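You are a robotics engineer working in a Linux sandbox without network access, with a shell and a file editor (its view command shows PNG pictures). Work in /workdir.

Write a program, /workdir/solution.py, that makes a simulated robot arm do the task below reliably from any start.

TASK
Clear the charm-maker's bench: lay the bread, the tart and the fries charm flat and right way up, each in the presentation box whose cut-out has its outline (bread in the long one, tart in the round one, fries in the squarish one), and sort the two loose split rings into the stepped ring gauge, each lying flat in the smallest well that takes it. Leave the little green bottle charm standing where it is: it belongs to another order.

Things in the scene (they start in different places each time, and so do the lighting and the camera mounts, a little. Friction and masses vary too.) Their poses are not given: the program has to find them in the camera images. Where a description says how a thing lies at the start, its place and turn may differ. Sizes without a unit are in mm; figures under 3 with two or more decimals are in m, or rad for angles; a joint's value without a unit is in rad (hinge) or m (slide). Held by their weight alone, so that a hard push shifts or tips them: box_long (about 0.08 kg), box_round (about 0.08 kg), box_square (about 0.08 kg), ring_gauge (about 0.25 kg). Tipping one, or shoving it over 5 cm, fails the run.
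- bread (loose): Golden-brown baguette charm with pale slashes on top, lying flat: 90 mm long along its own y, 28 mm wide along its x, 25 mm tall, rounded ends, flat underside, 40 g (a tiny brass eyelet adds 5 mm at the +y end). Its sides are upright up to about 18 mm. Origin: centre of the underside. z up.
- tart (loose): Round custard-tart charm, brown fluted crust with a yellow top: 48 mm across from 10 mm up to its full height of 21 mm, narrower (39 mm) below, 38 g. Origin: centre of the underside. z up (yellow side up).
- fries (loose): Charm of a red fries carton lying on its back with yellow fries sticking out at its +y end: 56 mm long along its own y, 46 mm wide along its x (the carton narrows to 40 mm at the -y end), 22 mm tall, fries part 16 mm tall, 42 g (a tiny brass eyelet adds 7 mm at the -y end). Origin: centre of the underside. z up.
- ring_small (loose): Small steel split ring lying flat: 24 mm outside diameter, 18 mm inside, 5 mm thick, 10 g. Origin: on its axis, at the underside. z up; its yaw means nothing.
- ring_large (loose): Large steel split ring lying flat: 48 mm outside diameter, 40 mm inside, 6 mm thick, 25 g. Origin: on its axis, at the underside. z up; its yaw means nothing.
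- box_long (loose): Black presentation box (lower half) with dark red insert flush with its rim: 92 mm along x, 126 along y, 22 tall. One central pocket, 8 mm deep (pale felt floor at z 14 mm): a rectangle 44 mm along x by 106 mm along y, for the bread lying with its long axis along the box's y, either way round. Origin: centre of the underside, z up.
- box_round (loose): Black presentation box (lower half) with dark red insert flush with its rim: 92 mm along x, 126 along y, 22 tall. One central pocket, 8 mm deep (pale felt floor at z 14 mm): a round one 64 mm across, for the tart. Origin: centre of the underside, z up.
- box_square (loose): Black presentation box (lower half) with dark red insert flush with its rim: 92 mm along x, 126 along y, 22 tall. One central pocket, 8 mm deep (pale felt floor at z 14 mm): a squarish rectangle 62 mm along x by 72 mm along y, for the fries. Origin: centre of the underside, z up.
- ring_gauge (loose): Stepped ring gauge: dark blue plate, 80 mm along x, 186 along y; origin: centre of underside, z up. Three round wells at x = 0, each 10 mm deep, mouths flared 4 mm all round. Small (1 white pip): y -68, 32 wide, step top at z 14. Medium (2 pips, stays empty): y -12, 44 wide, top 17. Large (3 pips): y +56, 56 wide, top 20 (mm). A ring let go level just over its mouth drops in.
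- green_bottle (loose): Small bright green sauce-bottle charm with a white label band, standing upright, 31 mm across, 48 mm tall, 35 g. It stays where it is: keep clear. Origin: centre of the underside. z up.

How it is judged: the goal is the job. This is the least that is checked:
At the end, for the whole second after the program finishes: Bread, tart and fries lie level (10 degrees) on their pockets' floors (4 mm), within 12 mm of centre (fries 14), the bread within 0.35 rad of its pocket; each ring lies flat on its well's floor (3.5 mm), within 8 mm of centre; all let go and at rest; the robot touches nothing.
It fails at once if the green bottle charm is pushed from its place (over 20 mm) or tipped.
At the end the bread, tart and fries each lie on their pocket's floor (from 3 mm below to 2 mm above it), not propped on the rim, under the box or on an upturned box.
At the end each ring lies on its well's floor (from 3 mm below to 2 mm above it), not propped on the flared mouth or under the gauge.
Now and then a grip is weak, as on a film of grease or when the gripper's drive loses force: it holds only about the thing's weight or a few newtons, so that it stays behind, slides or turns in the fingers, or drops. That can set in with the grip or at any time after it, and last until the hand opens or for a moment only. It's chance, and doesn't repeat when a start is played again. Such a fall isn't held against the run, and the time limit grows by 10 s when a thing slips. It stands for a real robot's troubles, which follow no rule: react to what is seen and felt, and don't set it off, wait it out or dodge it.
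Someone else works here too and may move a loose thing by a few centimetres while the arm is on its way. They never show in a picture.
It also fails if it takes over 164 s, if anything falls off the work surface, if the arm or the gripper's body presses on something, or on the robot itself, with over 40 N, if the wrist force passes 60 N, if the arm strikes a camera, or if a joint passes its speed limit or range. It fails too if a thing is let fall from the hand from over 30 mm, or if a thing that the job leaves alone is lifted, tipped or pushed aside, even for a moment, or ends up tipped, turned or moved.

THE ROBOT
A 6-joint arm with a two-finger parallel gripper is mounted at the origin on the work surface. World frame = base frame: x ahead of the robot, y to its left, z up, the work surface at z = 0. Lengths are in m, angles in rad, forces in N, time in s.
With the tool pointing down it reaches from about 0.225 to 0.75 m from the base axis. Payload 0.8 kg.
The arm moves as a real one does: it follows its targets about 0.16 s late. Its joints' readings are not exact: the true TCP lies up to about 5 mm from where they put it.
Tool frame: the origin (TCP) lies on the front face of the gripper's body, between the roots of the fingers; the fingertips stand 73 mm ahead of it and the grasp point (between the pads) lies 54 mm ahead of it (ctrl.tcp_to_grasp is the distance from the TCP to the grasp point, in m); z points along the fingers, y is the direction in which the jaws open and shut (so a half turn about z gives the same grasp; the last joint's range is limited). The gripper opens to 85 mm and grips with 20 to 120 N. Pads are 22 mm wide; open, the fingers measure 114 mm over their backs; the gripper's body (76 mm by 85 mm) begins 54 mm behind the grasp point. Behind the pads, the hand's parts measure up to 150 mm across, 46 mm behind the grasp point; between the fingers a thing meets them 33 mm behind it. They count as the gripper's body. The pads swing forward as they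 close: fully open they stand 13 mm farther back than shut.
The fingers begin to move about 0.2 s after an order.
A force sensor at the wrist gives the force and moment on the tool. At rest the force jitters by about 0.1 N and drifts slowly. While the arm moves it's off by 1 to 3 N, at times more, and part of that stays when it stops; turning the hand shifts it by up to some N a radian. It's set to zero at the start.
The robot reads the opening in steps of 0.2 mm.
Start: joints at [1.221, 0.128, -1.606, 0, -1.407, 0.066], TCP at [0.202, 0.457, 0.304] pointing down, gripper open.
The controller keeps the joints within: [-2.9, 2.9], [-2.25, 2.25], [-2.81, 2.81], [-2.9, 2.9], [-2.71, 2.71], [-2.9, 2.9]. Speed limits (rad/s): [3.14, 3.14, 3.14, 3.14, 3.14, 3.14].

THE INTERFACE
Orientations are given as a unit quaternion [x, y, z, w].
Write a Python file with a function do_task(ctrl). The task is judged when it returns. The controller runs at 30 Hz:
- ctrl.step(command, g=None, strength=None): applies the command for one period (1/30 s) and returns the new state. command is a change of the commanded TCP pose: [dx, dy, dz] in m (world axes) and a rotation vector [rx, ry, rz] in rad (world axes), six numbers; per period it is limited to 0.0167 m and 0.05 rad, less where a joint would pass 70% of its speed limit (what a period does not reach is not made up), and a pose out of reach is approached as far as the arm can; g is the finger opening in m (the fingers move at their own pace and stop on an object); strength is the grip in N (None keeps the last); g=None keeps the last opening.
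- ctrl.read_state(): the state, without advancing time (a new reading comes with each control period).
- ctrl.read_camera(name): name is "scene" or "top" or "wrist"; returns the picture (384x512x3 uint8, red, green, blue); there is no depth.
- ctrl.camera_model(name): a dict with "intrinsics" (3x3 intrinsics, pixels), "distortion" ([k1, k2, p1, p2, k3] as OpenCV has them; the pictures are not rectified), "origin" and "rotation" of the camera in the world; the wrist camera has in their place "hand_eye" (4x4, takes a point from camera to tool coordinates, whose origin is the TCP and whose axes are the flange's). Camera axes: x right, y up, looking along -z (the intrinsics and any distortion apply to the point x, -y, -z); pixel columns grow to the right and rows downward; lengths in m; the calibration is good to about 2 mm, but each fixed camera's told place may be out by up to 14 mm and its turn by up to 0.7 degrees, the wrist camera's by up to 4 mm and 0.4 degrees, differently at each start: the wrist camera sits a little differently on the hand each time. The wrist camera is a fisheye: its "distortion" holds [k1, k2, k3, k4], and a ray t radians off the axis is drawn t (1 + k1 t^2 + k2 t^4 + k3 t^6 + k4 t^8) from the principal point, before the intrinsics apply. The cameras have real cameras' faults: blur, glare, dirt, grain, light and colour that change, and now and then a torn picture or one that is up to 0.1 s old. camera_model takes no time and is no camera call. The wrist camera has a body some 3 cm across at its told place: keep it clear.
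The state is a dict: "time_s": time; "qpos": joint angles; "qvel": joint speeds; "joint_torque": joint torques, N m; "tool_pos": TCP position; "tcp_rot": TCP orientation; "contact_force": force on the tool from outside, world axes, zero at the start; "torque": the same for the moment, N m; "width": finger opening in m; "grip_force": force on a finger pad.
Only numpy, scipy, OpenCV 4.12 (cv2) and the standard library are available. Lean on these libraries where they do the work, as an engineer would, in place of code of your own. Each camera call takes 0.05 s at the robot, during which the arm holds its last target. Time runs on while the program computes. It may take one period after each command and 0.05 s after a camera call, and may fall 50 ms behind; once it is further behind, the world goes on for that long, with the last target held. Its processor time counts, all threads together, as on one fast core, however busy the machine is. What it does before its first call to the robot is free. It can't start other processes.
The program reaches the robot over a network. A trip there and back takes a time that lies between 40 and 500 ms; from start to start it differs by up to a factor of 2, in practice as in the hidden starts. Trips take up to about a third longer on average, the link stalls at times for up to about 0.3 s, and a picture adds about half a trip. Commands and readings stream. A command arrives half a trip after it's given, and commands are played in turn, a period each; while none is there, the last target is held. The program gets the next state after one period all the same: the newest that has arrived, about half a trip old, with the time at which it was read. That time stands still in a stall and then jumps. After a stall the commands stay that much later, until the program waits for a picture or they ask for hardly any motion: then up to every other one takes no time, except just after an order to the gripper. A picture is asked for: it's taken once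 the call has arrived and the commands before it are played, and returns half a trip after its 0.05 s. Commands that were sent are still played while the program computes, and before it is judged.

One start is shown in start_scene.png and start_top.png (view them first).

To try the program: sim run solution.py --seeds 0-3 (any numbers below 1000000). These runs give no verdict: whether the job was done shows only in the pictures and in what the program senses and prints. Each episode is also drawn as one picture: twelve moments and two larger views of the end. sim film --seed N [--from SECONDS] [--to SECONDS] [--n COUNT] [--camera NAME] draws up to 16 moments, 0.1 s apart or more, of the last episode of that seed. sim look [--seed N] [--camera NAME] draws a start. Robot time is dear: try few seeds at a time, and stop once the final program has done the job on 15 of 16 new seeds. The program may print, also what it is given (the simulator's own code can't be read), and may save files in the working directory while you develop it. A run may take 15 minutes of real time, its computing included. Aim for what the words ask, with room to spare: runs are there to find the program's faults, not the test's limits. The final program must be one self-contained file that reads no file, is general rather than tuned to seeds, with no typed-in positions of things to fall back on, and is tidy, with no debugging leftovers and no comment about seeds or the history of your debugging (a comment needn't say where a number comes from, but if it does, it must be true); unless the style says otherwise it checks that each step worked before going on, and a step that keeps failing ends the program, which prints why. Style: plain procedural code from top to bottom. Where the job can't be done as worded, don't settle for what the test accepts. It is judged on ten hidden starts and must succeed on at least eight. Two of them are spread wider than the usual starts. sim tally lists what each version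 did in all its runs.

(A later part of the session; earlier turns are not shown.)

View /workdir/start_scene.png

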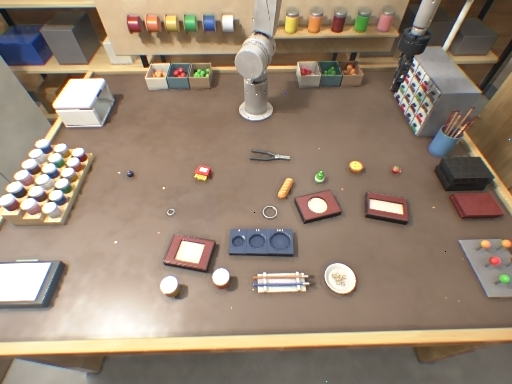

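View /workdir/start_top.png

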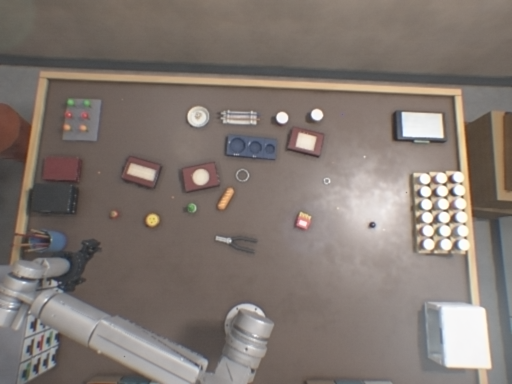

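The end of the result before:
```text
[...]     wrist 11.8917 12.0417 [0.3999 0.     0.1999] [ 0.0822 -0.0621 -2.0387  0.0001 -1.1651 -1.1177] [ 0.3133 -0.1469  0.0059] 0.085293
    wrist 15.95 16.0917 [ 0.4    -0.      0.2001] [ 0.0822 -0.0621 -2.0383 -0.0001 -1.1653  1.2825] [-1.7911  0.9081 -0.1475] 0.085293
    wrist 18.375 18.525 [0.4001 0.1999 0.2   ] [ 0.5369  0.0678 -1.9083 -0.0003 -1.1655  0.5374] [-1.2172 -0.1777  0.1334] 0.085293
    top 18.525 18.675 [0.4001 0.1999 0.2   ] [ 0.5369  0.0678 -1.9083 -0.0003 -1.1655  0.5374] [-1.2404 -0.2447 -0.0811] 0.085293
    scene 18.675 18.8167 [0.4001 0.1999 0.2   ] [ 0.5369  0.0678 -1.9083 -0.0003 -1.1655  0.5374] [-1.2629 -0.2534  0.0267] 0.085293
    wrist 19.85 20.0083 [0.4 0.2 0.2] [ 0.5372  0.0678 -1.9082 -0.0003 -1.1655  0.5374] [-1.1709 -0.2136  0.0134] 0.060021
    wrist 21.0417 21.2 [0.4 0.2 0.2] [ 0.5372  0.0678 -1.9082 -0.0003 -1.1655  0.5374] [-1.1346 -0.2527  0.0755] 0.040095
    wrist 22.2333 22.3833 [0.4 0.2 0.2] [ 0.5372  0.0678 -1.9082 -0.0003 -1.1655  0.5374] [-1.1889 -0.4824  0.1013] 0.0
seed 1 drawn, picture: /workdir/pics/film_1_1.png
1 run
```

```bash
cd /workdir; python3 -c "
import cv2,numpy as np,pickle
cm,rec,log=pickle.load(open('data/probe_0.pkl','rb'))
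im=[r[1][...,::-1] for r in rec[3:]]
im=im[:8]+im[9:]
cv2.imwrite('m.png',np.vstack([np.hstack(im[i:i+3]) for i in (0,3,6,9)]))
for c,s in log[60:125:2]: print(s['time_s'],c.round(4),s['tool_pos'].round(4),s['contact_force'].round(2))
for c,s in log[-60::2]: print(s['time_s'],s['width'],s['grip_force'])
"
```

View /workdir/m.png

View /workdir/pics/film_1_1.png

```text
2.45 [0.36 0.25 0.3 ] [0.3596 0.2503 0.3001] [-1.22  0.22  0.03]
2.5167 [0.36 0.25 0.3 ] [0.3597 0.2503 0.3   ] [-1.35  0.18  0.  ]
2.5833 [0.36 0.25 0.3 ] [0.3597 0.2502 0.3   ] [-1.29  0.28  0.02]
2.65 [0.36 0.25 0.3 ] [0.3597 0.2502 0.2999] [-1.28  0.3   0.07]
2.875 [0.36   0.2493 0.3   ] [0.3599 0.25   0.2999] [-1.28  0.28 -0.08]
2.9417 [0.36   0.2438 0.3   ] [0.3599 0.2499 0.2999] [-1.49  0.25 -0.  ]
3.0083 [0.36   0.2336 0.3   ] [0.3602 0.2495 0.2999] [-1.48  0.78  0.03]
3.075 [0.36   0.2193 0.3   ] [0.3605 0.2465 0.2998] [-1.25  0.87 -0.13]
3.1417 [0.36   0.2018 0.3   ] [0.3605 0.2394 0.2997] [-1.18  1.06  0.08]
3.2083 [0.36   0.1817 0.3   ] [0.3606 0.2281 0.2997] [-0.48  0.72 -1.13]
3.275 [0.36   0.1597 0.3   ] [0.3607 0.2131 0.2998] [-0.66  1.05 -0.51]
3.3417 [0.36   0.1367 0.3   ] [0.3608 0.1952 0.3   ] [-1.63  0.02 -0.54]
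3.4083 [0.36   0.1133 0.3   ] [0.3608 0.176  0.3001] [-0.56  0.29  0.2 ]
3.475 [0.36   0.0903 0.3   ] [0.361  0.1551 0.3002] [-0.88  0.57 -0.02]
3.5333 [0.36   0.0683 0.3   ] [0.3611 0.1355 0.3002] [-2.98  0.22 -0.24]
3.6083 [0.36   0.0482 0.3   ] [0.3611 0.1098 0.3003] [-1.06  0.14 -1.08]
3.675 [0.36   0.0307 0.3   ] [0.3611 0.0873 0.3003] [-1.53 -0.06 -0.79]
3.7417 [0.36   0.0164 0.3   ] [0.361  0.0659 0.3003] [-0.43 -0.17  0.03]
3.8083 [0.36   0.0062 0.3   ] [0.3609 0.0465 0.3003] [-0.98 -0.71 -0.01]
3.875 [0.36   0.0007 0.3   ] [0.3607 0.0297 0.3003] [-1.45 -0.36 -0.68]
3.9417 [0.36 0.   0.3 ] [0.3606 0.0163 0.3002] [-1.79 -1.05 -1.25]
4.0083 [0.36 0.   0.3 ] [0.3604 0.007  0.3002] [-1.44 -0.5  -0.47]
4.075 [0.36 0.   0.3 ] [0.3603 0.0022 0.3001] [-1.19 -0.3  -0.13]
4.1417 [0.36 0.   0.3 ] [0.3602 0.0005 0.3001] [-1.02 -0.01  0.09]
4.2 [0.36 0.   0.3 ] [3.602e-01 2.000e-04 3.001e-01] [-1.14 -0.07 -0.02]
4.275 [0.36 0.   0.3 ] [3.601e-01 2.000e-04 3.001e-01] [-1.11  0.14 -0.08]
4.3417 [0.36 0.   0.3 ] [3.601e-01 2.000e-04 3.001e-01] [-1.13  0.11 -0.08]
4.4083 [0.36 0.   0.3 ] [3.601e-01 2.000e-04 3.001e-01] [-1.24  0.11  0.09]
4.4833 [0.36 0.   0.3 ] [3.601e-01 1.000e-04 3.001e-01] [-1.21  0.13 -0.02]
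4.5417 [0.36 0.   0.3 ] [3.600e-01 1.000e-04 3.001e-01] [-1.26  0.12 -0.12]
4.775 [ 0.36   -0.0007  0.3   ] [3.600e-01 2.000e-04 3.001e-01] [-1.22  0.2   0.04]
4.8417 [ 0.36   -0.0062  0.3   ] [3.600e-01 2.000e-04 3.001e-01] [-1.15  0.17 -0.05]
4.9083 [ 0.36   -0.0164  0.3   ] [ 0.36   -0.0004  0.3001] [-1.27  0.55 -0.04]
20.1083 0.060021 0.0
20.175 0.060021 0.0
20.2417 0.060021 0.0
20.3 0.057590999999999996 0.0
20.375 0.046898999999999996 0.0
20.4417 0.040095 0.0
20.5083 0.040095 0.0
20.575 0.040095 0.0
20.6417 0.040095 0.0
20.7083 0.040095 0.0
20.775 0.040095 0.0
20.8417 0.040095 0.0
20.9083 0.040095 0.0
20.975 0.040095 0.0
21.0417 0.040095 0.0
21.2667 0.040095 0.0
21.3333 0.040095 0.0
21.4 0.040095 0.0
21.4667 0.040095 0.0
21.5333 0.03159 0.0
21.6 0.021627 0.0
21.6667 0.011664 0.0
21.7417 0.000972 0.0
21.8 0.0 0.0
21.8667 0.0 0.0
21.9333 0.0 0.0
22.0 0.0 0.0
22.0667 0.0 0.0
22.1333 0.0 0.0
22.2 0.0 0.0
```

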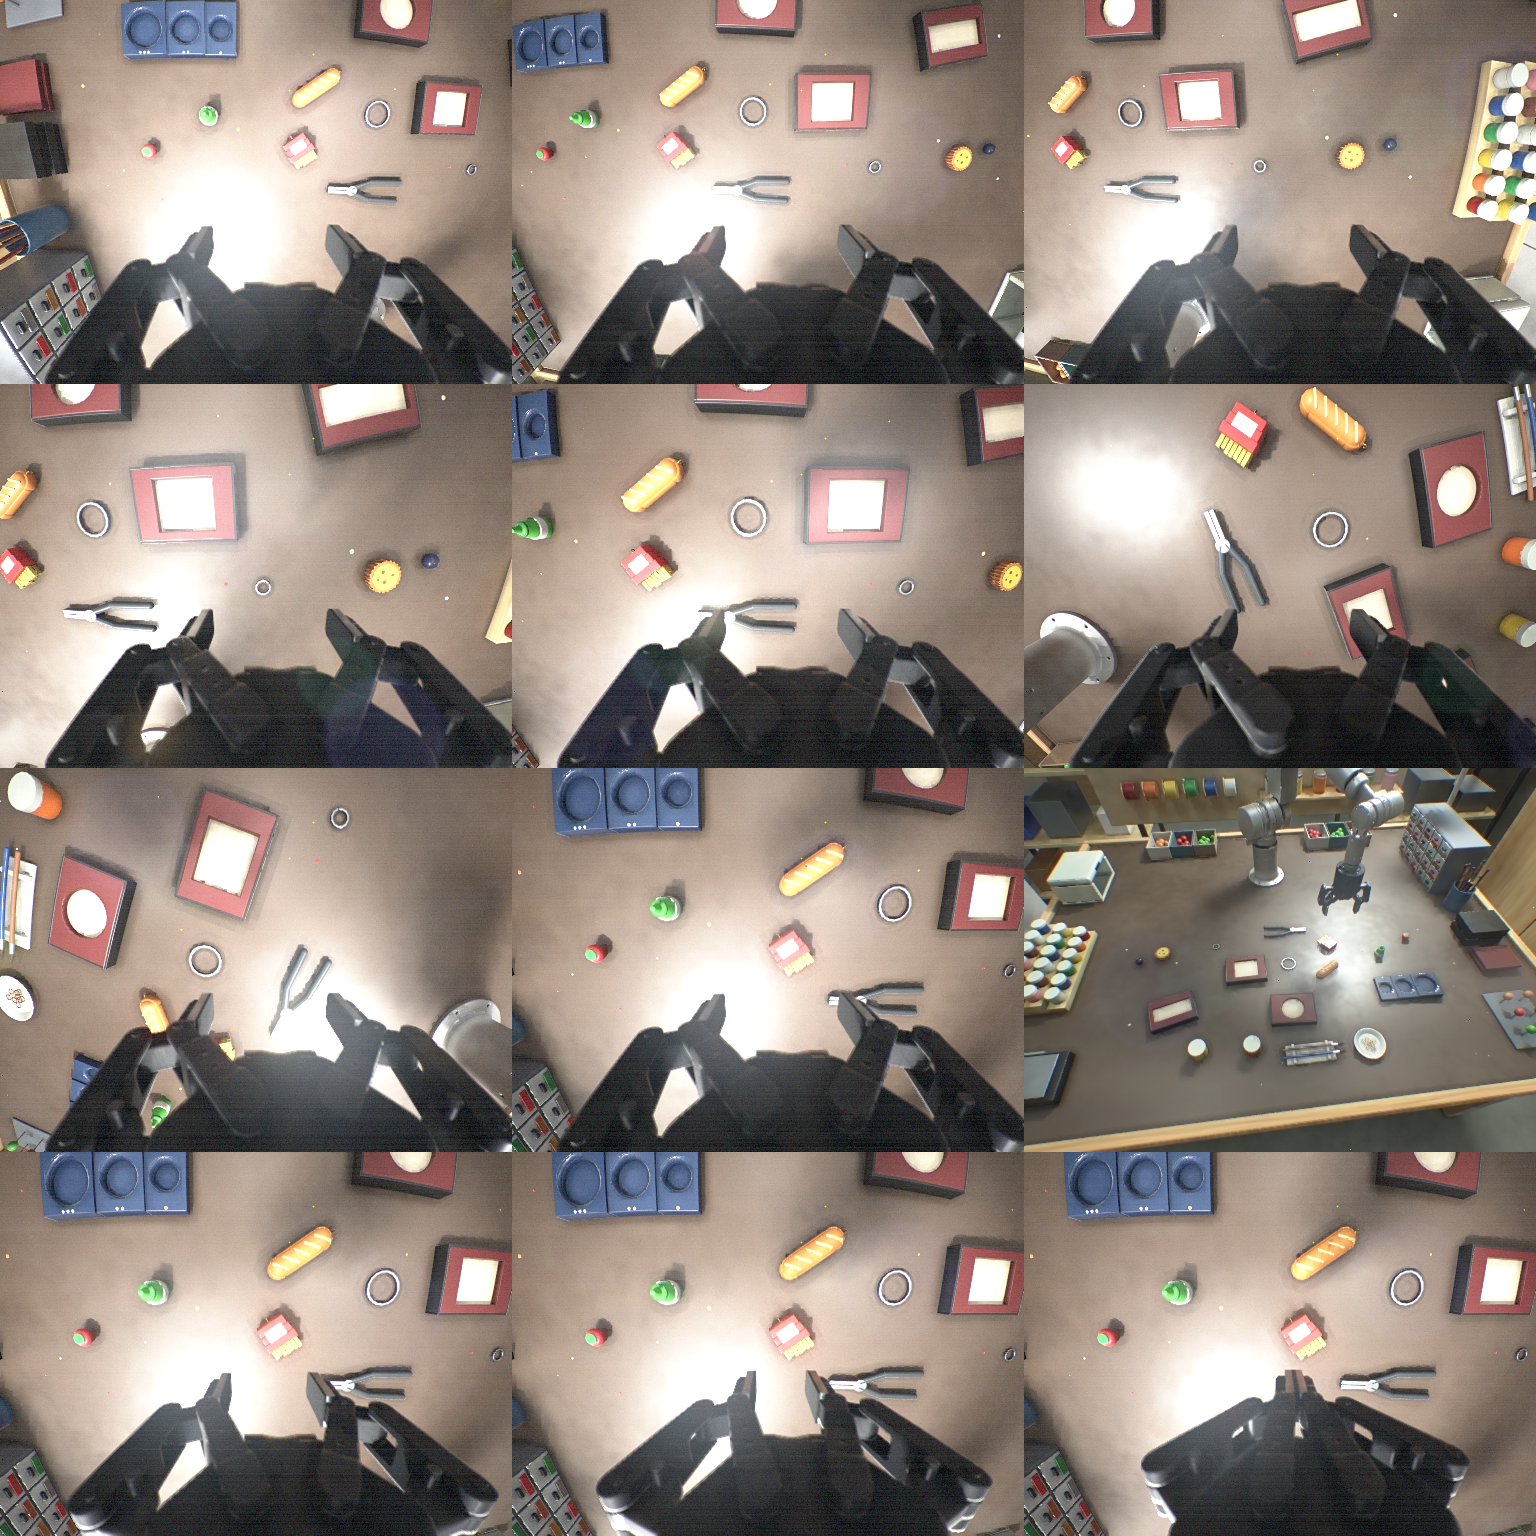

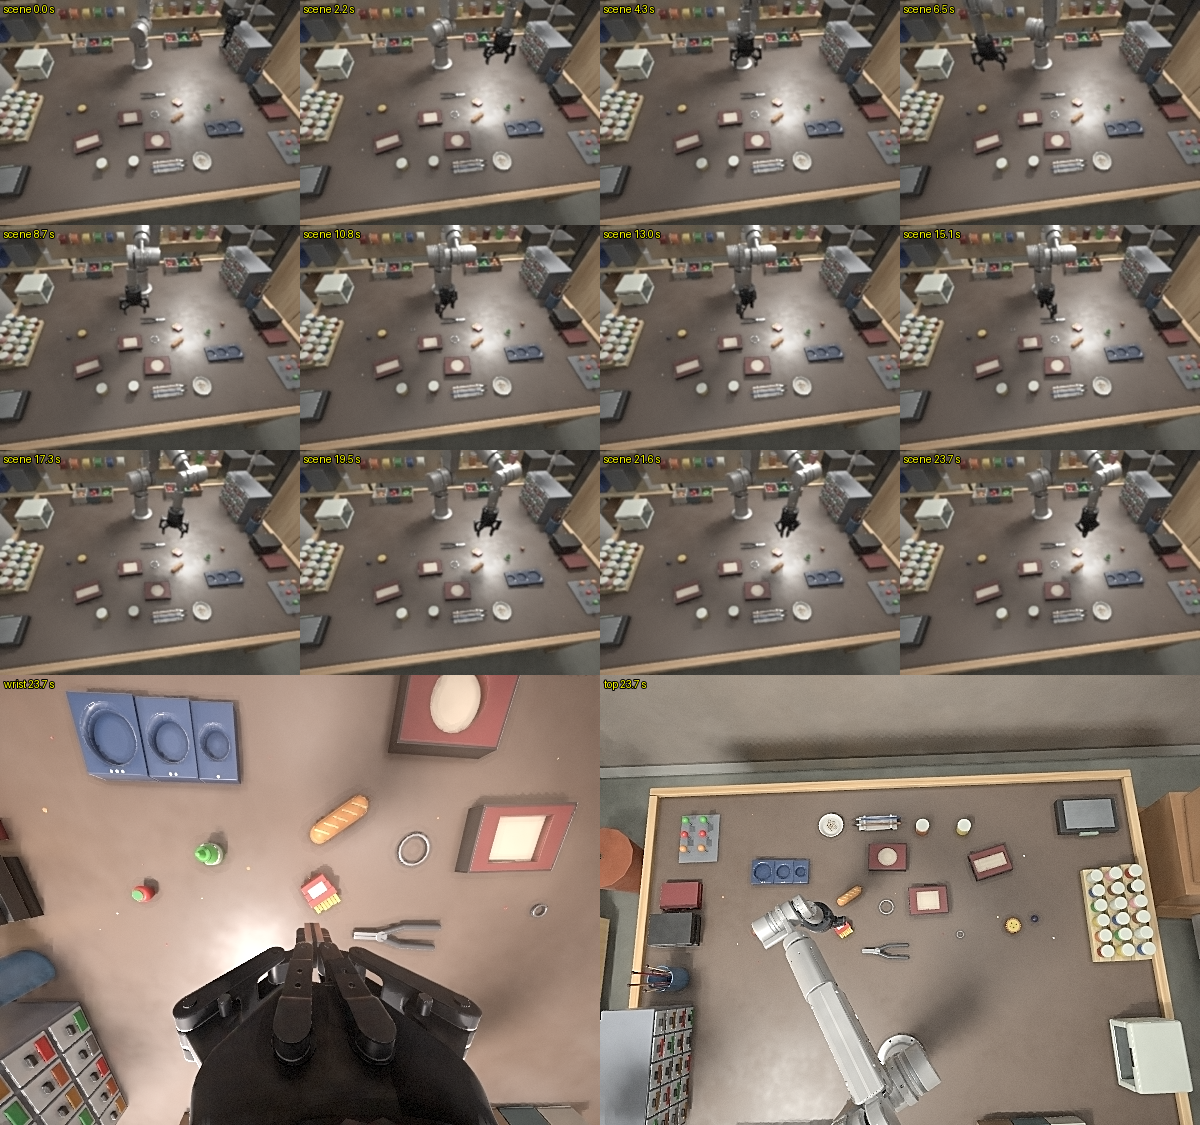

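```bash
cd /workdir; cat > probe2.py <<'E'
import numpy as np, pickle, time, os
from scipy.spatial.transform import Rotation as R
def do_task(ctrl):
    np.set_printoptions(precision=4,suppress=True,linewidth=150)
    s=ctrl.read_state()
    cm={n:ctrl.camera_model(n) for n in ('scene','top','wrist')}; print(cm['wrist'])
    rec=[];log=[]; k0=len(os.listdir('data'))
    def shot(n):
        t0=ctrl.read_state()['time_s'];im=ctrl.read_camera(n); s=ctrl.read_state(); rec.append((n,im,s)); print(n,round(s['time_s']-t0,3),end=' ')
    shot('top')
    cur=[np.array(s['tool_pos']),R.from_quat(s['tcp_rot'])]
    def move(p,yaw,g=None,w8=12):
        r=R.from_euler('z',yaw)*R.from_euler('x',np.pi)
        d=np.array(p)-cur[0]; w=(r*cur[1].inv()).as_rotvec()
        n=int(max(np.linalg.norm(d)/0.010,np.linalg.norm(w)/0.03,10))+1
        u=np.linspace(0,1,n+1); u=np.diff(u*u*(3-2*u))
        for k in u: log.append((cur[0].copy(),ctrl.step(np.r_[d*k,w*k],g))); cur[0]=cur[0]+d*k
        cur[1]=r
        for k in range(w8): log.append((cur[0].copy(),ctrl.step(np.zeros(6),g)))
    for y in (.27,.09,-.09,-.27):
        move((.39,y,.32),0); shot('wrist')
    if k0==1:
      for g in (0.085,0.066,0.05,0.036,0.02,0.0):
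        move((.28,-.25,.085),0,g,20)
        f0=ctrl.read_state()['contact_force'][2]; out=[]
        for i in range(200):
            cur[0]=cur[0]+[0,0,-.0002]; s=ctrl.step([0,0,-.0002,0,0,0]); out.append((cur[0][2]*1e3,s['tool_pos'][2]*1e3,s['contact_force'][2]-f0,s['width']*1e3))
            if s['contact_force'][2]-f0>3: break
        for i in range(12):
            s=ctrl.step(np.zeros(6)); out.append((cur[0][2]*1e3,s['tool_pos'][2]*1e3,s['contact_force'][2]-f0,s['width']*1e3))
        print(g); print(np.array(out)[[-18,-16,-15,-14,-13,-11,-9,-6,-1]].round(2)); shot('wrist')
      move((.28,-.25,.15),0,.085)
    for y in (-.2,0,.2):
        move((.45,y,.15),0); shot('wrist')
    pickle.dump((cm,rec,log),open('data/probe_%d.pkl'%k0,'wb'))
E
sim run probe2.py --seeds 2; sim run probe2.py --seeds 6;  sim run probe2.py --seeds 5
```

```text
seed 2: ran (39.45 s)
  peaks (forces smoothed over 0.04 s; joint_speed as a share of its limit): {'wrist_N': 36.66, 'joint_speed': 0.33}; upsets: ['bread was moved 19 mm at 35.2 s']
  printed:
    {'intrinsics': array([[189.64,   0.  , 255.5 ],
           [  0.  , 190.08, 191.5 ],
           [  0.  ,   0.  ,   1.  ]]), 'distortion': array([0.3497, 0.0012, 0.    , 0.    ]), 'hand_eye': array([[ 0.0011,  0.9611,  0.2763,  0.0683],
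           [ 1.    , -0.0011,  0.0001, -0.0136],
           [ 0.0004,  0.2763, -0.9611, -0.0709],
           [ 0.    ,  0.    ,  0.    ,  1.    ]])}
    top 0.117 wrist 0.15 wrist 0.158 wrist 0.158 wrist 0.167 0.085
    [[58.8  60.71  0.06 85.05]
     [58.4  60.36 -0.05 85.05]
     [58.2  60.16  0.07 85.05]
     [58.   59.91  0.23 85.05]
     [57.8  59.81  7.41 85.05]
     [57.8  59.77 11.85 85.05]
     [57.8  59.73 15.79 85.05]
     [57.8  59.67 24.82 85.05]
     [57.8  59.65 28.24 85.05]]
    wrist 0.158 0.066
    [[65.8  67.16  0.42 66.1 ]
     [65.4  66.71  0.23 66.1 ]
     [65.2  66.56  0.4  66.1 ]
     [65.   66.36  0.32 66.1 ]
     [64.8  66.24  6.66 66.1 ]
     [64.8  66.19 11.76 66.1 ]
     [64.8  66.16 16.3  66.1 ]
     [64.8  66.13 19.81 66.1 ]
     [64.8  66.13 20.44 66.1 ]]
    wrist 0.167 0.05
    [[68.6  70.77  0.24 50.06]
     [68.2  70.42  0.11 50.06]
     [68.   70.22  0.28 50.06]
     [67.8  70.02  0.21 50.06]
     [67.6  69.81  4.4  50.06]
     [67.6  69.75 11.26 50.06]
     [67.6  69.72 15.14 50.06]
     [67.6  69.67 23.22 50.06]
     [67.6  69.64 29.58 50.06]]
    wrist 0.167 0.036
    [[71.   72.61  0.41 35.96]
     [70.6  72.36  0.31 35.96]
     [70.4  72.36  0.31 35.96]
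     [70.2  72.36  0.31 35.96]
     [70.   71.75  9.7  35.96]
     [70.   71.74 12.27 35.96]
     [70.   71.72 15.46 35.96]
     [70.   71.68 22.44 35.96]
     [70.   71.67 25.1  35.96]]
    wrist 0.15 0.02
    [[72.   73.76  0.26 19.93]
     [71.6  73.36  0.27 19.93]
     [71.4  73.16  0.35 19.93]
     [71.2  72.97  2.19 19.93]
     [71.   72.92  9.52 19.93]
     [71.   72.9  12.74 19.93]
     [71.   72.88 17.84 19.93]
     [71.   72.84 25.51 19.93]
     [71.   72.83 27.1  19.93]]
    wrist 0.158 0.0
    [[71.2  73.66  0.29  0.  ]
     [70.8  73.22  0.34  0.  ]
     [70.6  73.06  0.17  0.  ]
     [70.4  72.87  0.33  0.  ]
     [70.2  72.8   9.28  0.  ]
     [70.2  72.78 12.21  0.  ]
     [70.2  72.76 17.39  0.  ]
     [70.2  72.72 25.15  0.  ]
     [70.2  72.68 34.24  0.  ]]
    wrist 0.175 wrist 0.167 wrist 0.158 wrist 0.142 
seed 2 drawn, picture: /workdir/pics/film_2_2.png
1 run
seed 6: ran (11.17 s)
  peaks (forces smoothed over 0.04 s; joint_speed as a share of its limit): {'wrist_N': 1.66, 'joint_speed': 0.33}
  printed:
    {'intrinsics': array([[189.64,   0.  , 255.5 ],
           [  0.  , 190.08, 191.5 ],
           [  0.  ,   0.  ,   1.  ]]), 'distortion': array([0.3497, 0.0012, 0.    , 0.    ]), 'hand_eye': array([[ 0.0011,  0.9611,  0.2763,  0.0683],
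           [ 1.    , -0.0011,  0.0001, -0.0136],
           [ 0.0004,  0.2763, -0.9611, -0.0709],
           [ 0.    ,  0.    ,  0.    ,  1.    ]])}
    top 0.15 wrist 0.233 wrist 0.233 wrist 0.225 wrist 0.233 wrist 0.25 wrist 0.225 wrist 0.208 
seed 6 drawn, picture: /workdir/pics/film_3_6.png
1 run
seed 5: ran (10.93 s)
  peaks (forces smoothed over 0.04 s; joint_speed as a share of its limit): {'wrist_N': 1.97, 'joint_speed': 0.34}
  printed:
    {'intrinsics': array([[189.64,   0.  , 255.5 ],
           [  0.  , 190.08, 191.5 ],
           [  0.  ,   0.  ,   1.  ]]), 'distortion': array([0.3497, 0.0012, 0.    , 0.    ]), 'hand_eye': array([[ 0.0011,  0.9611,  0.2763,  0.0683],
           [ 1.    , -0.0011,  0.0001, -0.0136],
           [ 0.0004,  0.2763, -0.9611, -0.0709],
           [ 0.    ,  0.    ,  0.    ,  1.    ]])}
    top 0.142 wrist 0.25 wrist 0.192 wrist 0.208 wrist 0.2 wrist 0.192 wrist 0.192 wrist 0.225 
seed 5 drawn, picture: /workdir/pics/film_4_5.png
1 run
```

```bash
cd /workdir; python3 -c "
import cv2,numpy as np,pickle
rows=[]
for k in (1,2,3):
    cm,rec,log=pickle.load(open(f'data/probe_{k}.pkl','rb'))
    im=[r[1][...,::-1] for r in rec[1:]]
    rows.append(np.hstack([i[:300] for i in im[:4]]))
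    rows.append(np.hstack([i[:300] for i in im[-3:]+[im[4]]]))
cv2.imwrite('m.png',np.vstack(rows))
"
```

View /workdir/m.png

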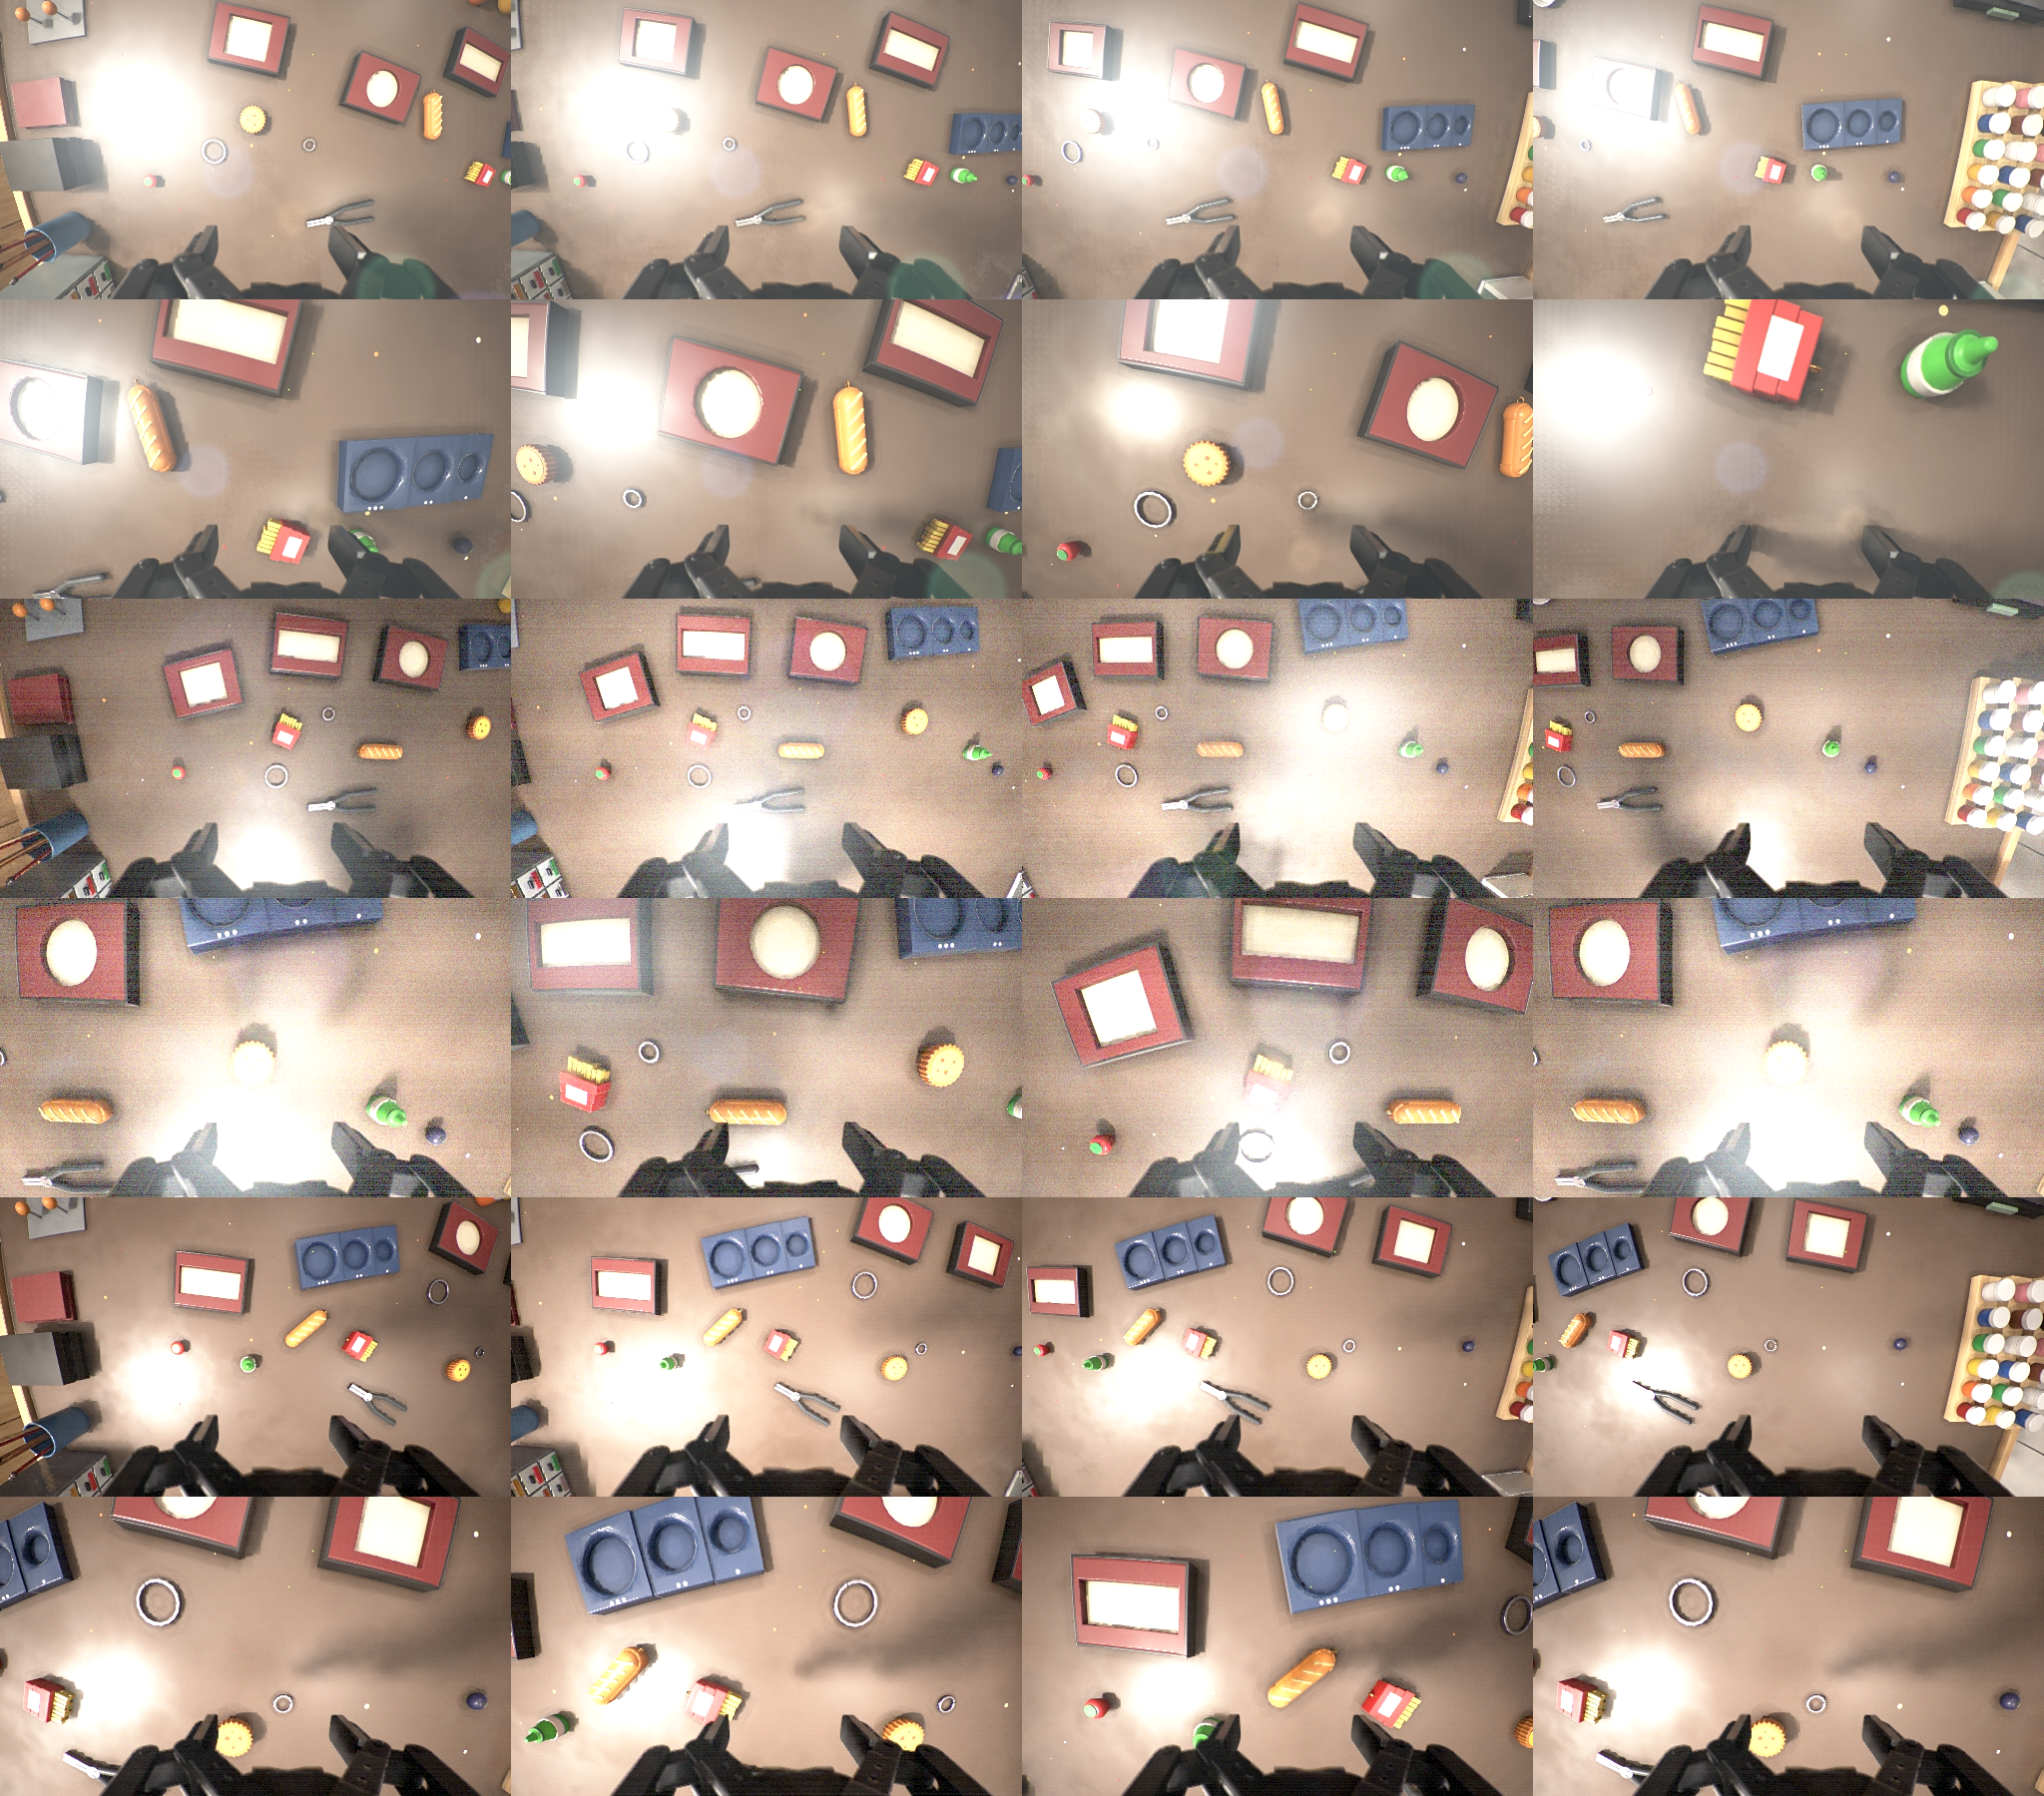

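```bash
cd /workdir; cat > dev0.py <<'E'
import cv2,numpy as np,pickle
from scipy.spatial.transform import Rotation as R
def proj(cm,s,P):
    T=np.eye(4);T[:3,:3]=R.from_quat(s['tcp_rot']).as_matrix();T[:3,3]=s['tool_pos'];T=T@cm['hand_eye']
    c=(P-T[:3,3])@T[:3,:3]*[1,-1,-1]; r=np.hypot(c[...,0],c[...,1]);t=np.arctan2(r,c[...,2]);k=cm['distortion']
    d=t*(1+k[0]*t**2+k[1]*t**4)/r;K=cm['intrinsics']
    return np.stack([K[0,0]*c[...,0]*d+K[0,2],K[1,1]*c[...,1]*d+K[1,2]],-1).astype('f4')
def ortho(cm,im,s,x0,y0,hx,hy,res,z):
    X,Y=np.meshgrid(np.arange(x0+hx,x0-hx,-res),np.arange(y0+hy,y0-hy,-res),indexing='ij')
    return cv2.remap(im,proj(cm,s,np.stack([X,Y,X*0+z],-1)),None,cv2.INTER_CUBIC)[...,::-1]
if __name__=='__main__':
    rows=[]
    for k in (1,2,3):
        cm,rec,log=pickle.load(open(f'data/probe_{k}.pkl','rb'))
        o=np.array([ortho(cm['wrist'],r[1],r[2],.48,0,.25,.5,.001,.015) for r in rec[1:5]]).astype(float)
        ok=o.sum(-1)>90
        w=ok*np.exp(-(cv2.blur(o.mean(-1).transpose(1,2,0),(30,30)).transpose(2,0,1)/100)**2)*np.array([np.exp(-((np.arange(.5,-.5,-.001)-y)/.25)**2)[None] for y in (.27,.09,-.09,-.27)])
        rows.append((o*w[...,None]).sum(0)/(w.sum(0)[...,None]+1e-9))
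    cv2.imwrite('m.png',np.vstack(rows))
    cm,rec,log=pickle.load(open(f'data/probe_1.pkl','rb'))
    cm3,rec3,log=pickle.load(open(f'data/probe_3.pkl','rb'))
    z=lambda im,x,y,w,h:cv2.resize(im[y:y+h,x:x+w,::-1],(800,600),interpolation=cv2.INTER_CUBIC)
    cv2.imwrite('m2.png',np.vstack([np.hstack([z(rec[-2][1],140,20,240,180),z(rec[5][1],160,0,200,150)]),np.hstack([z(rec3[-1][1],240,0,240,180),z(rec[-1][1],100,100,200,150)])]))
E
python3 dev0.py
```

View /workdir/m.png

View /workdir/m2.png

```text
[ WARN:0@1.169] global loadsave.cpp:1063 imwrite_ Unsupported depth image for selected encoder is fallbacked to CV_8U.
```

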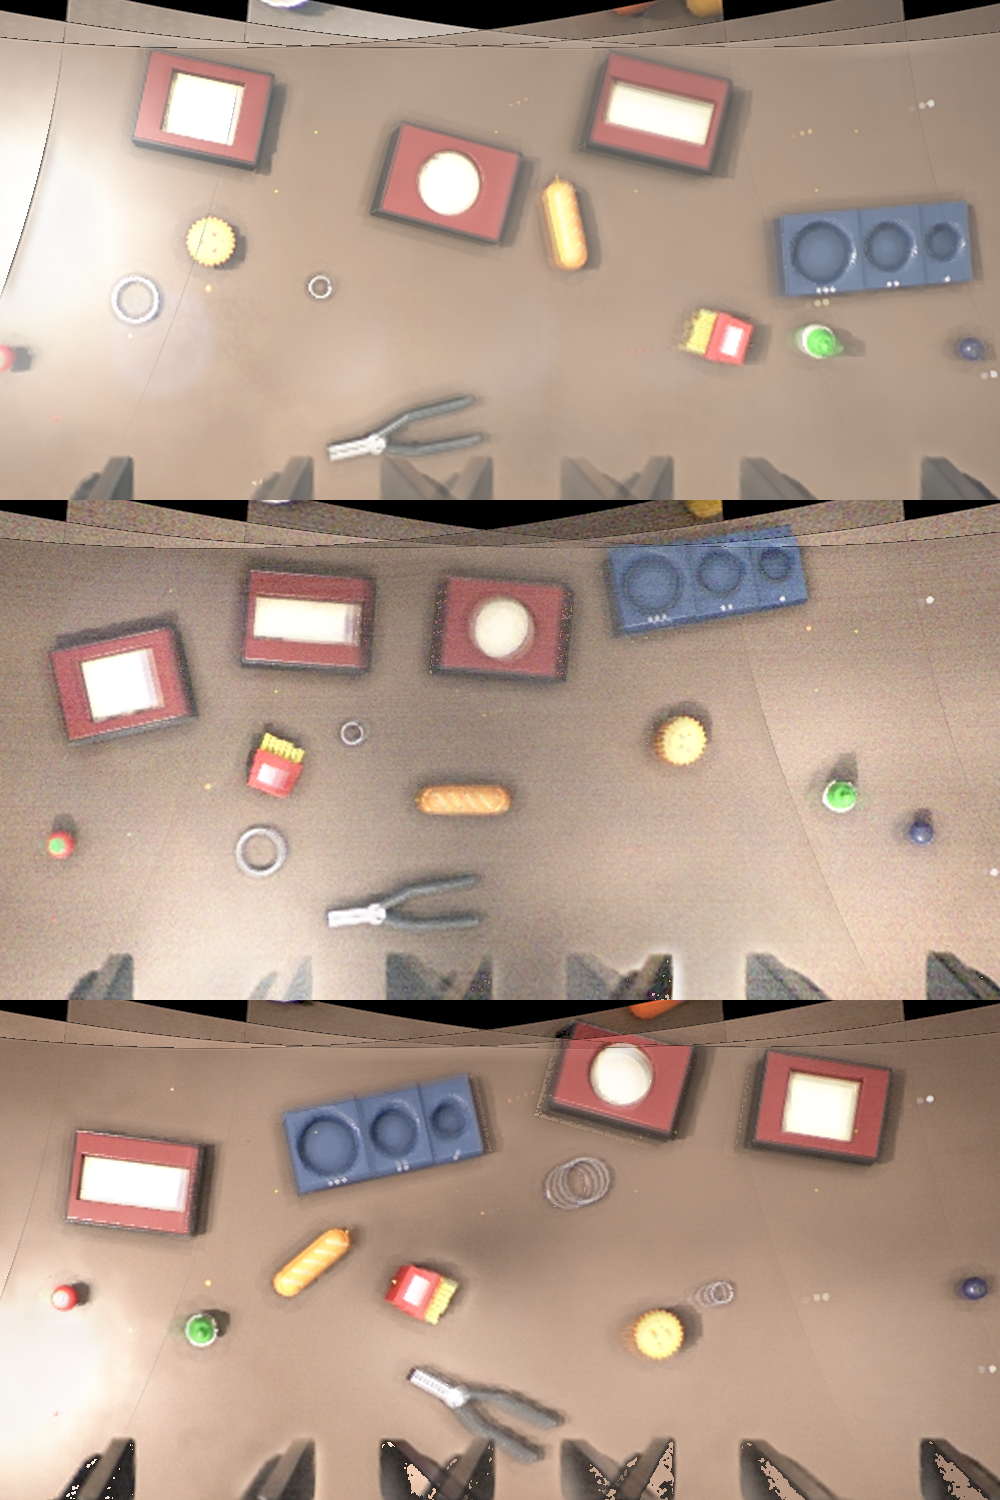

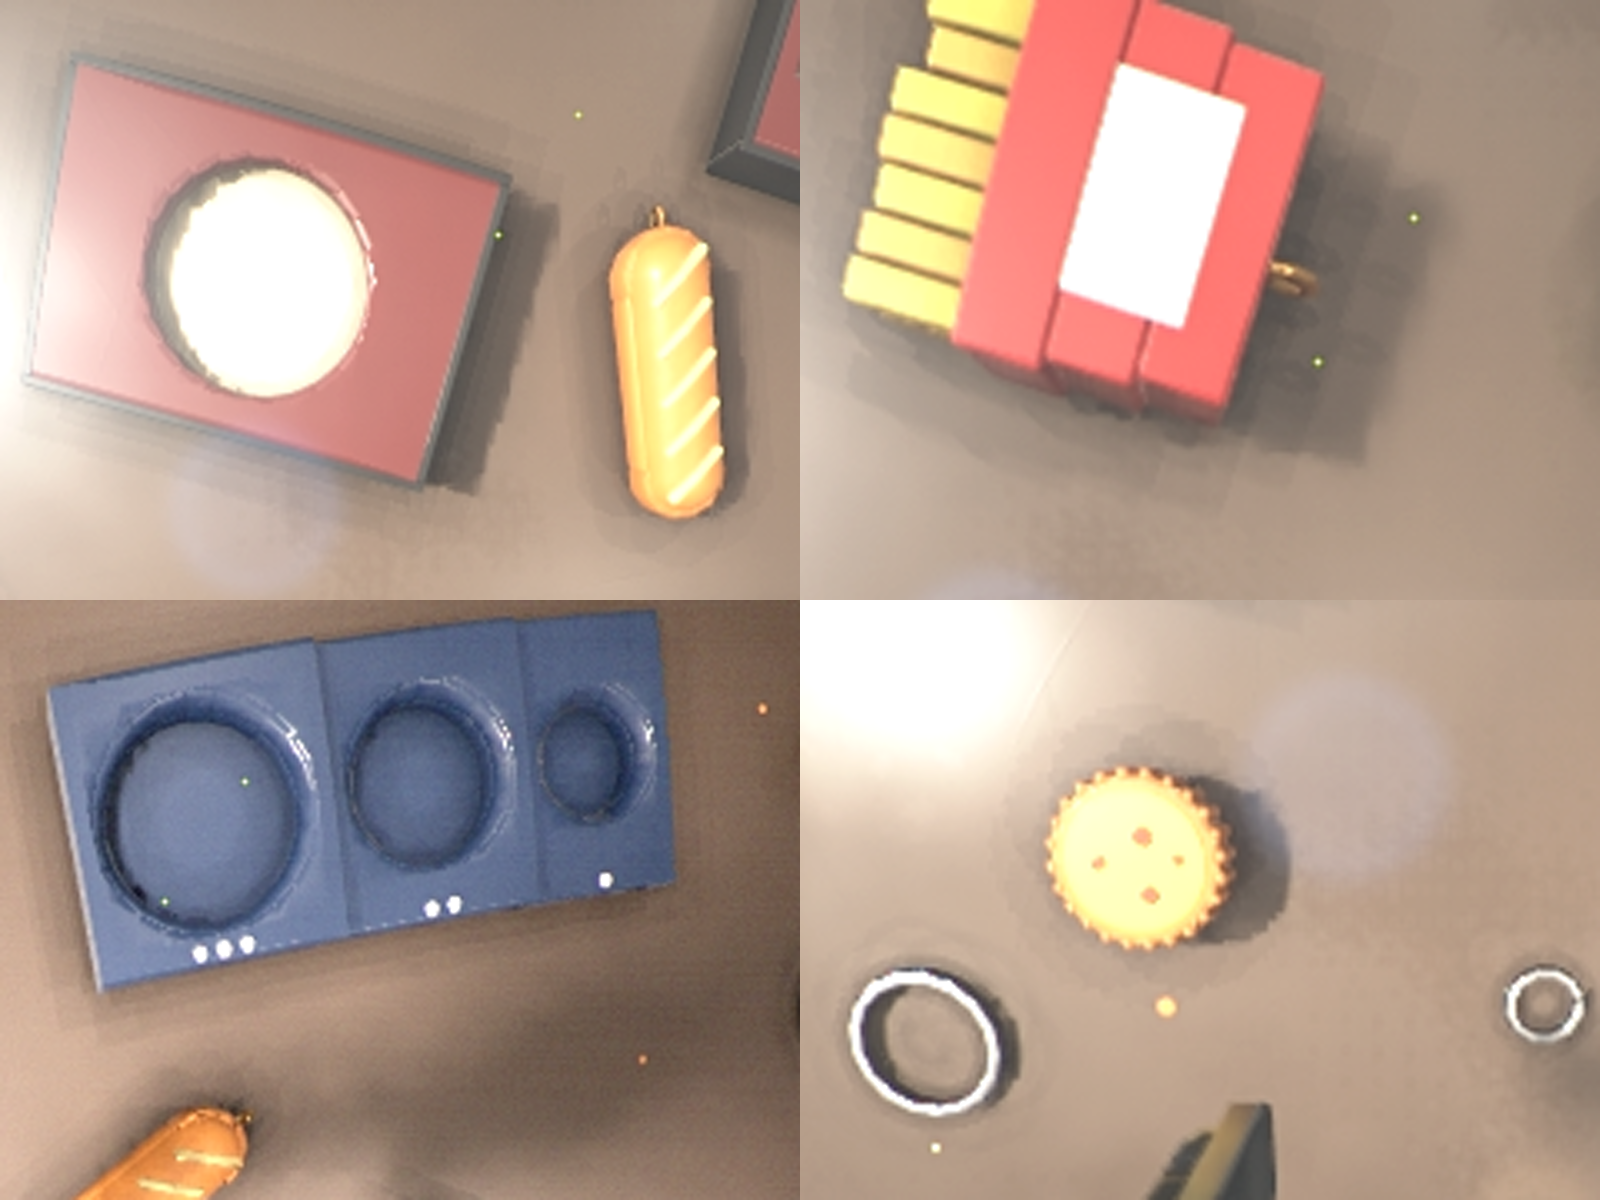

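```bash
cd /workdir; cat > dev1.py <<'E'
from dev0 import *
def crop(k,i,x,y,yaw,z,h,res):
    cm,rec,log=pickle.load(open(f'data/probe_{k}.pkl','rb'))
    u=np.arange(-h,h,res);U,V=np.meshgrid(u,-u);c,s=np.cos(yaw),np.sin(yaw)
    o=cv2.remap(rec[i][1],proj(cm['wrist'],rec[i][2],np.stack([x+c*U-s*V,y+s*U+c*V,U*0+z],-1)),None,cv2.INTER_CUBIC)[...,::-1].copy()
    n=len(u)
    for m in range(-int(h*100),int(h*100)+1):
        p=int(round(n/2+m*.01/res))
        for q in range(-int(h*100),int(h*100)+1): cv2.circle(o,(p,int(round(n/2+q*.01/res))),2 if m*q==0 else 1,(0,255,0),-1)
    return cv2.resize(o,(800,800))
cv2.imwrite('m.png',np.vstack([np.hstack([crop(1,5,.393,-.217,-.2,.022,.05,.000125),crop(1,-2,.547,.05,-.24,.022,.08,.0002)]),np.hstack([crop(3,-1,.596,.115,.2,.017,.1,.00025),crop(1,-2,.505,-.065,np.pi/2+.15,.018,.064,.00016)])]))
cm,rec,log=pickle.load(open(f'data/probe_1.pkl','rb'))
print([(s['time_s'],s['tool_pos'].round(3)) for c,s in log if 35.1<s['time_s']<35.3])
E
python3 dev1.py
```

View /workdir/m.png

```text
[(35.1167, array([ 0.373, -0.224,  0.151])), (35.1417, array([ 0.383, -0.222,  0.151])), (35.1833, array([ 0.399, -0.217,  0.151])), (35.2083, array([ 0.408, -0.214,  0.151])), (35.2417, array([ 0.419, -0.211,  0.151])), (35.275, array([ 0.428, -0.208,  0.151]))]
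```

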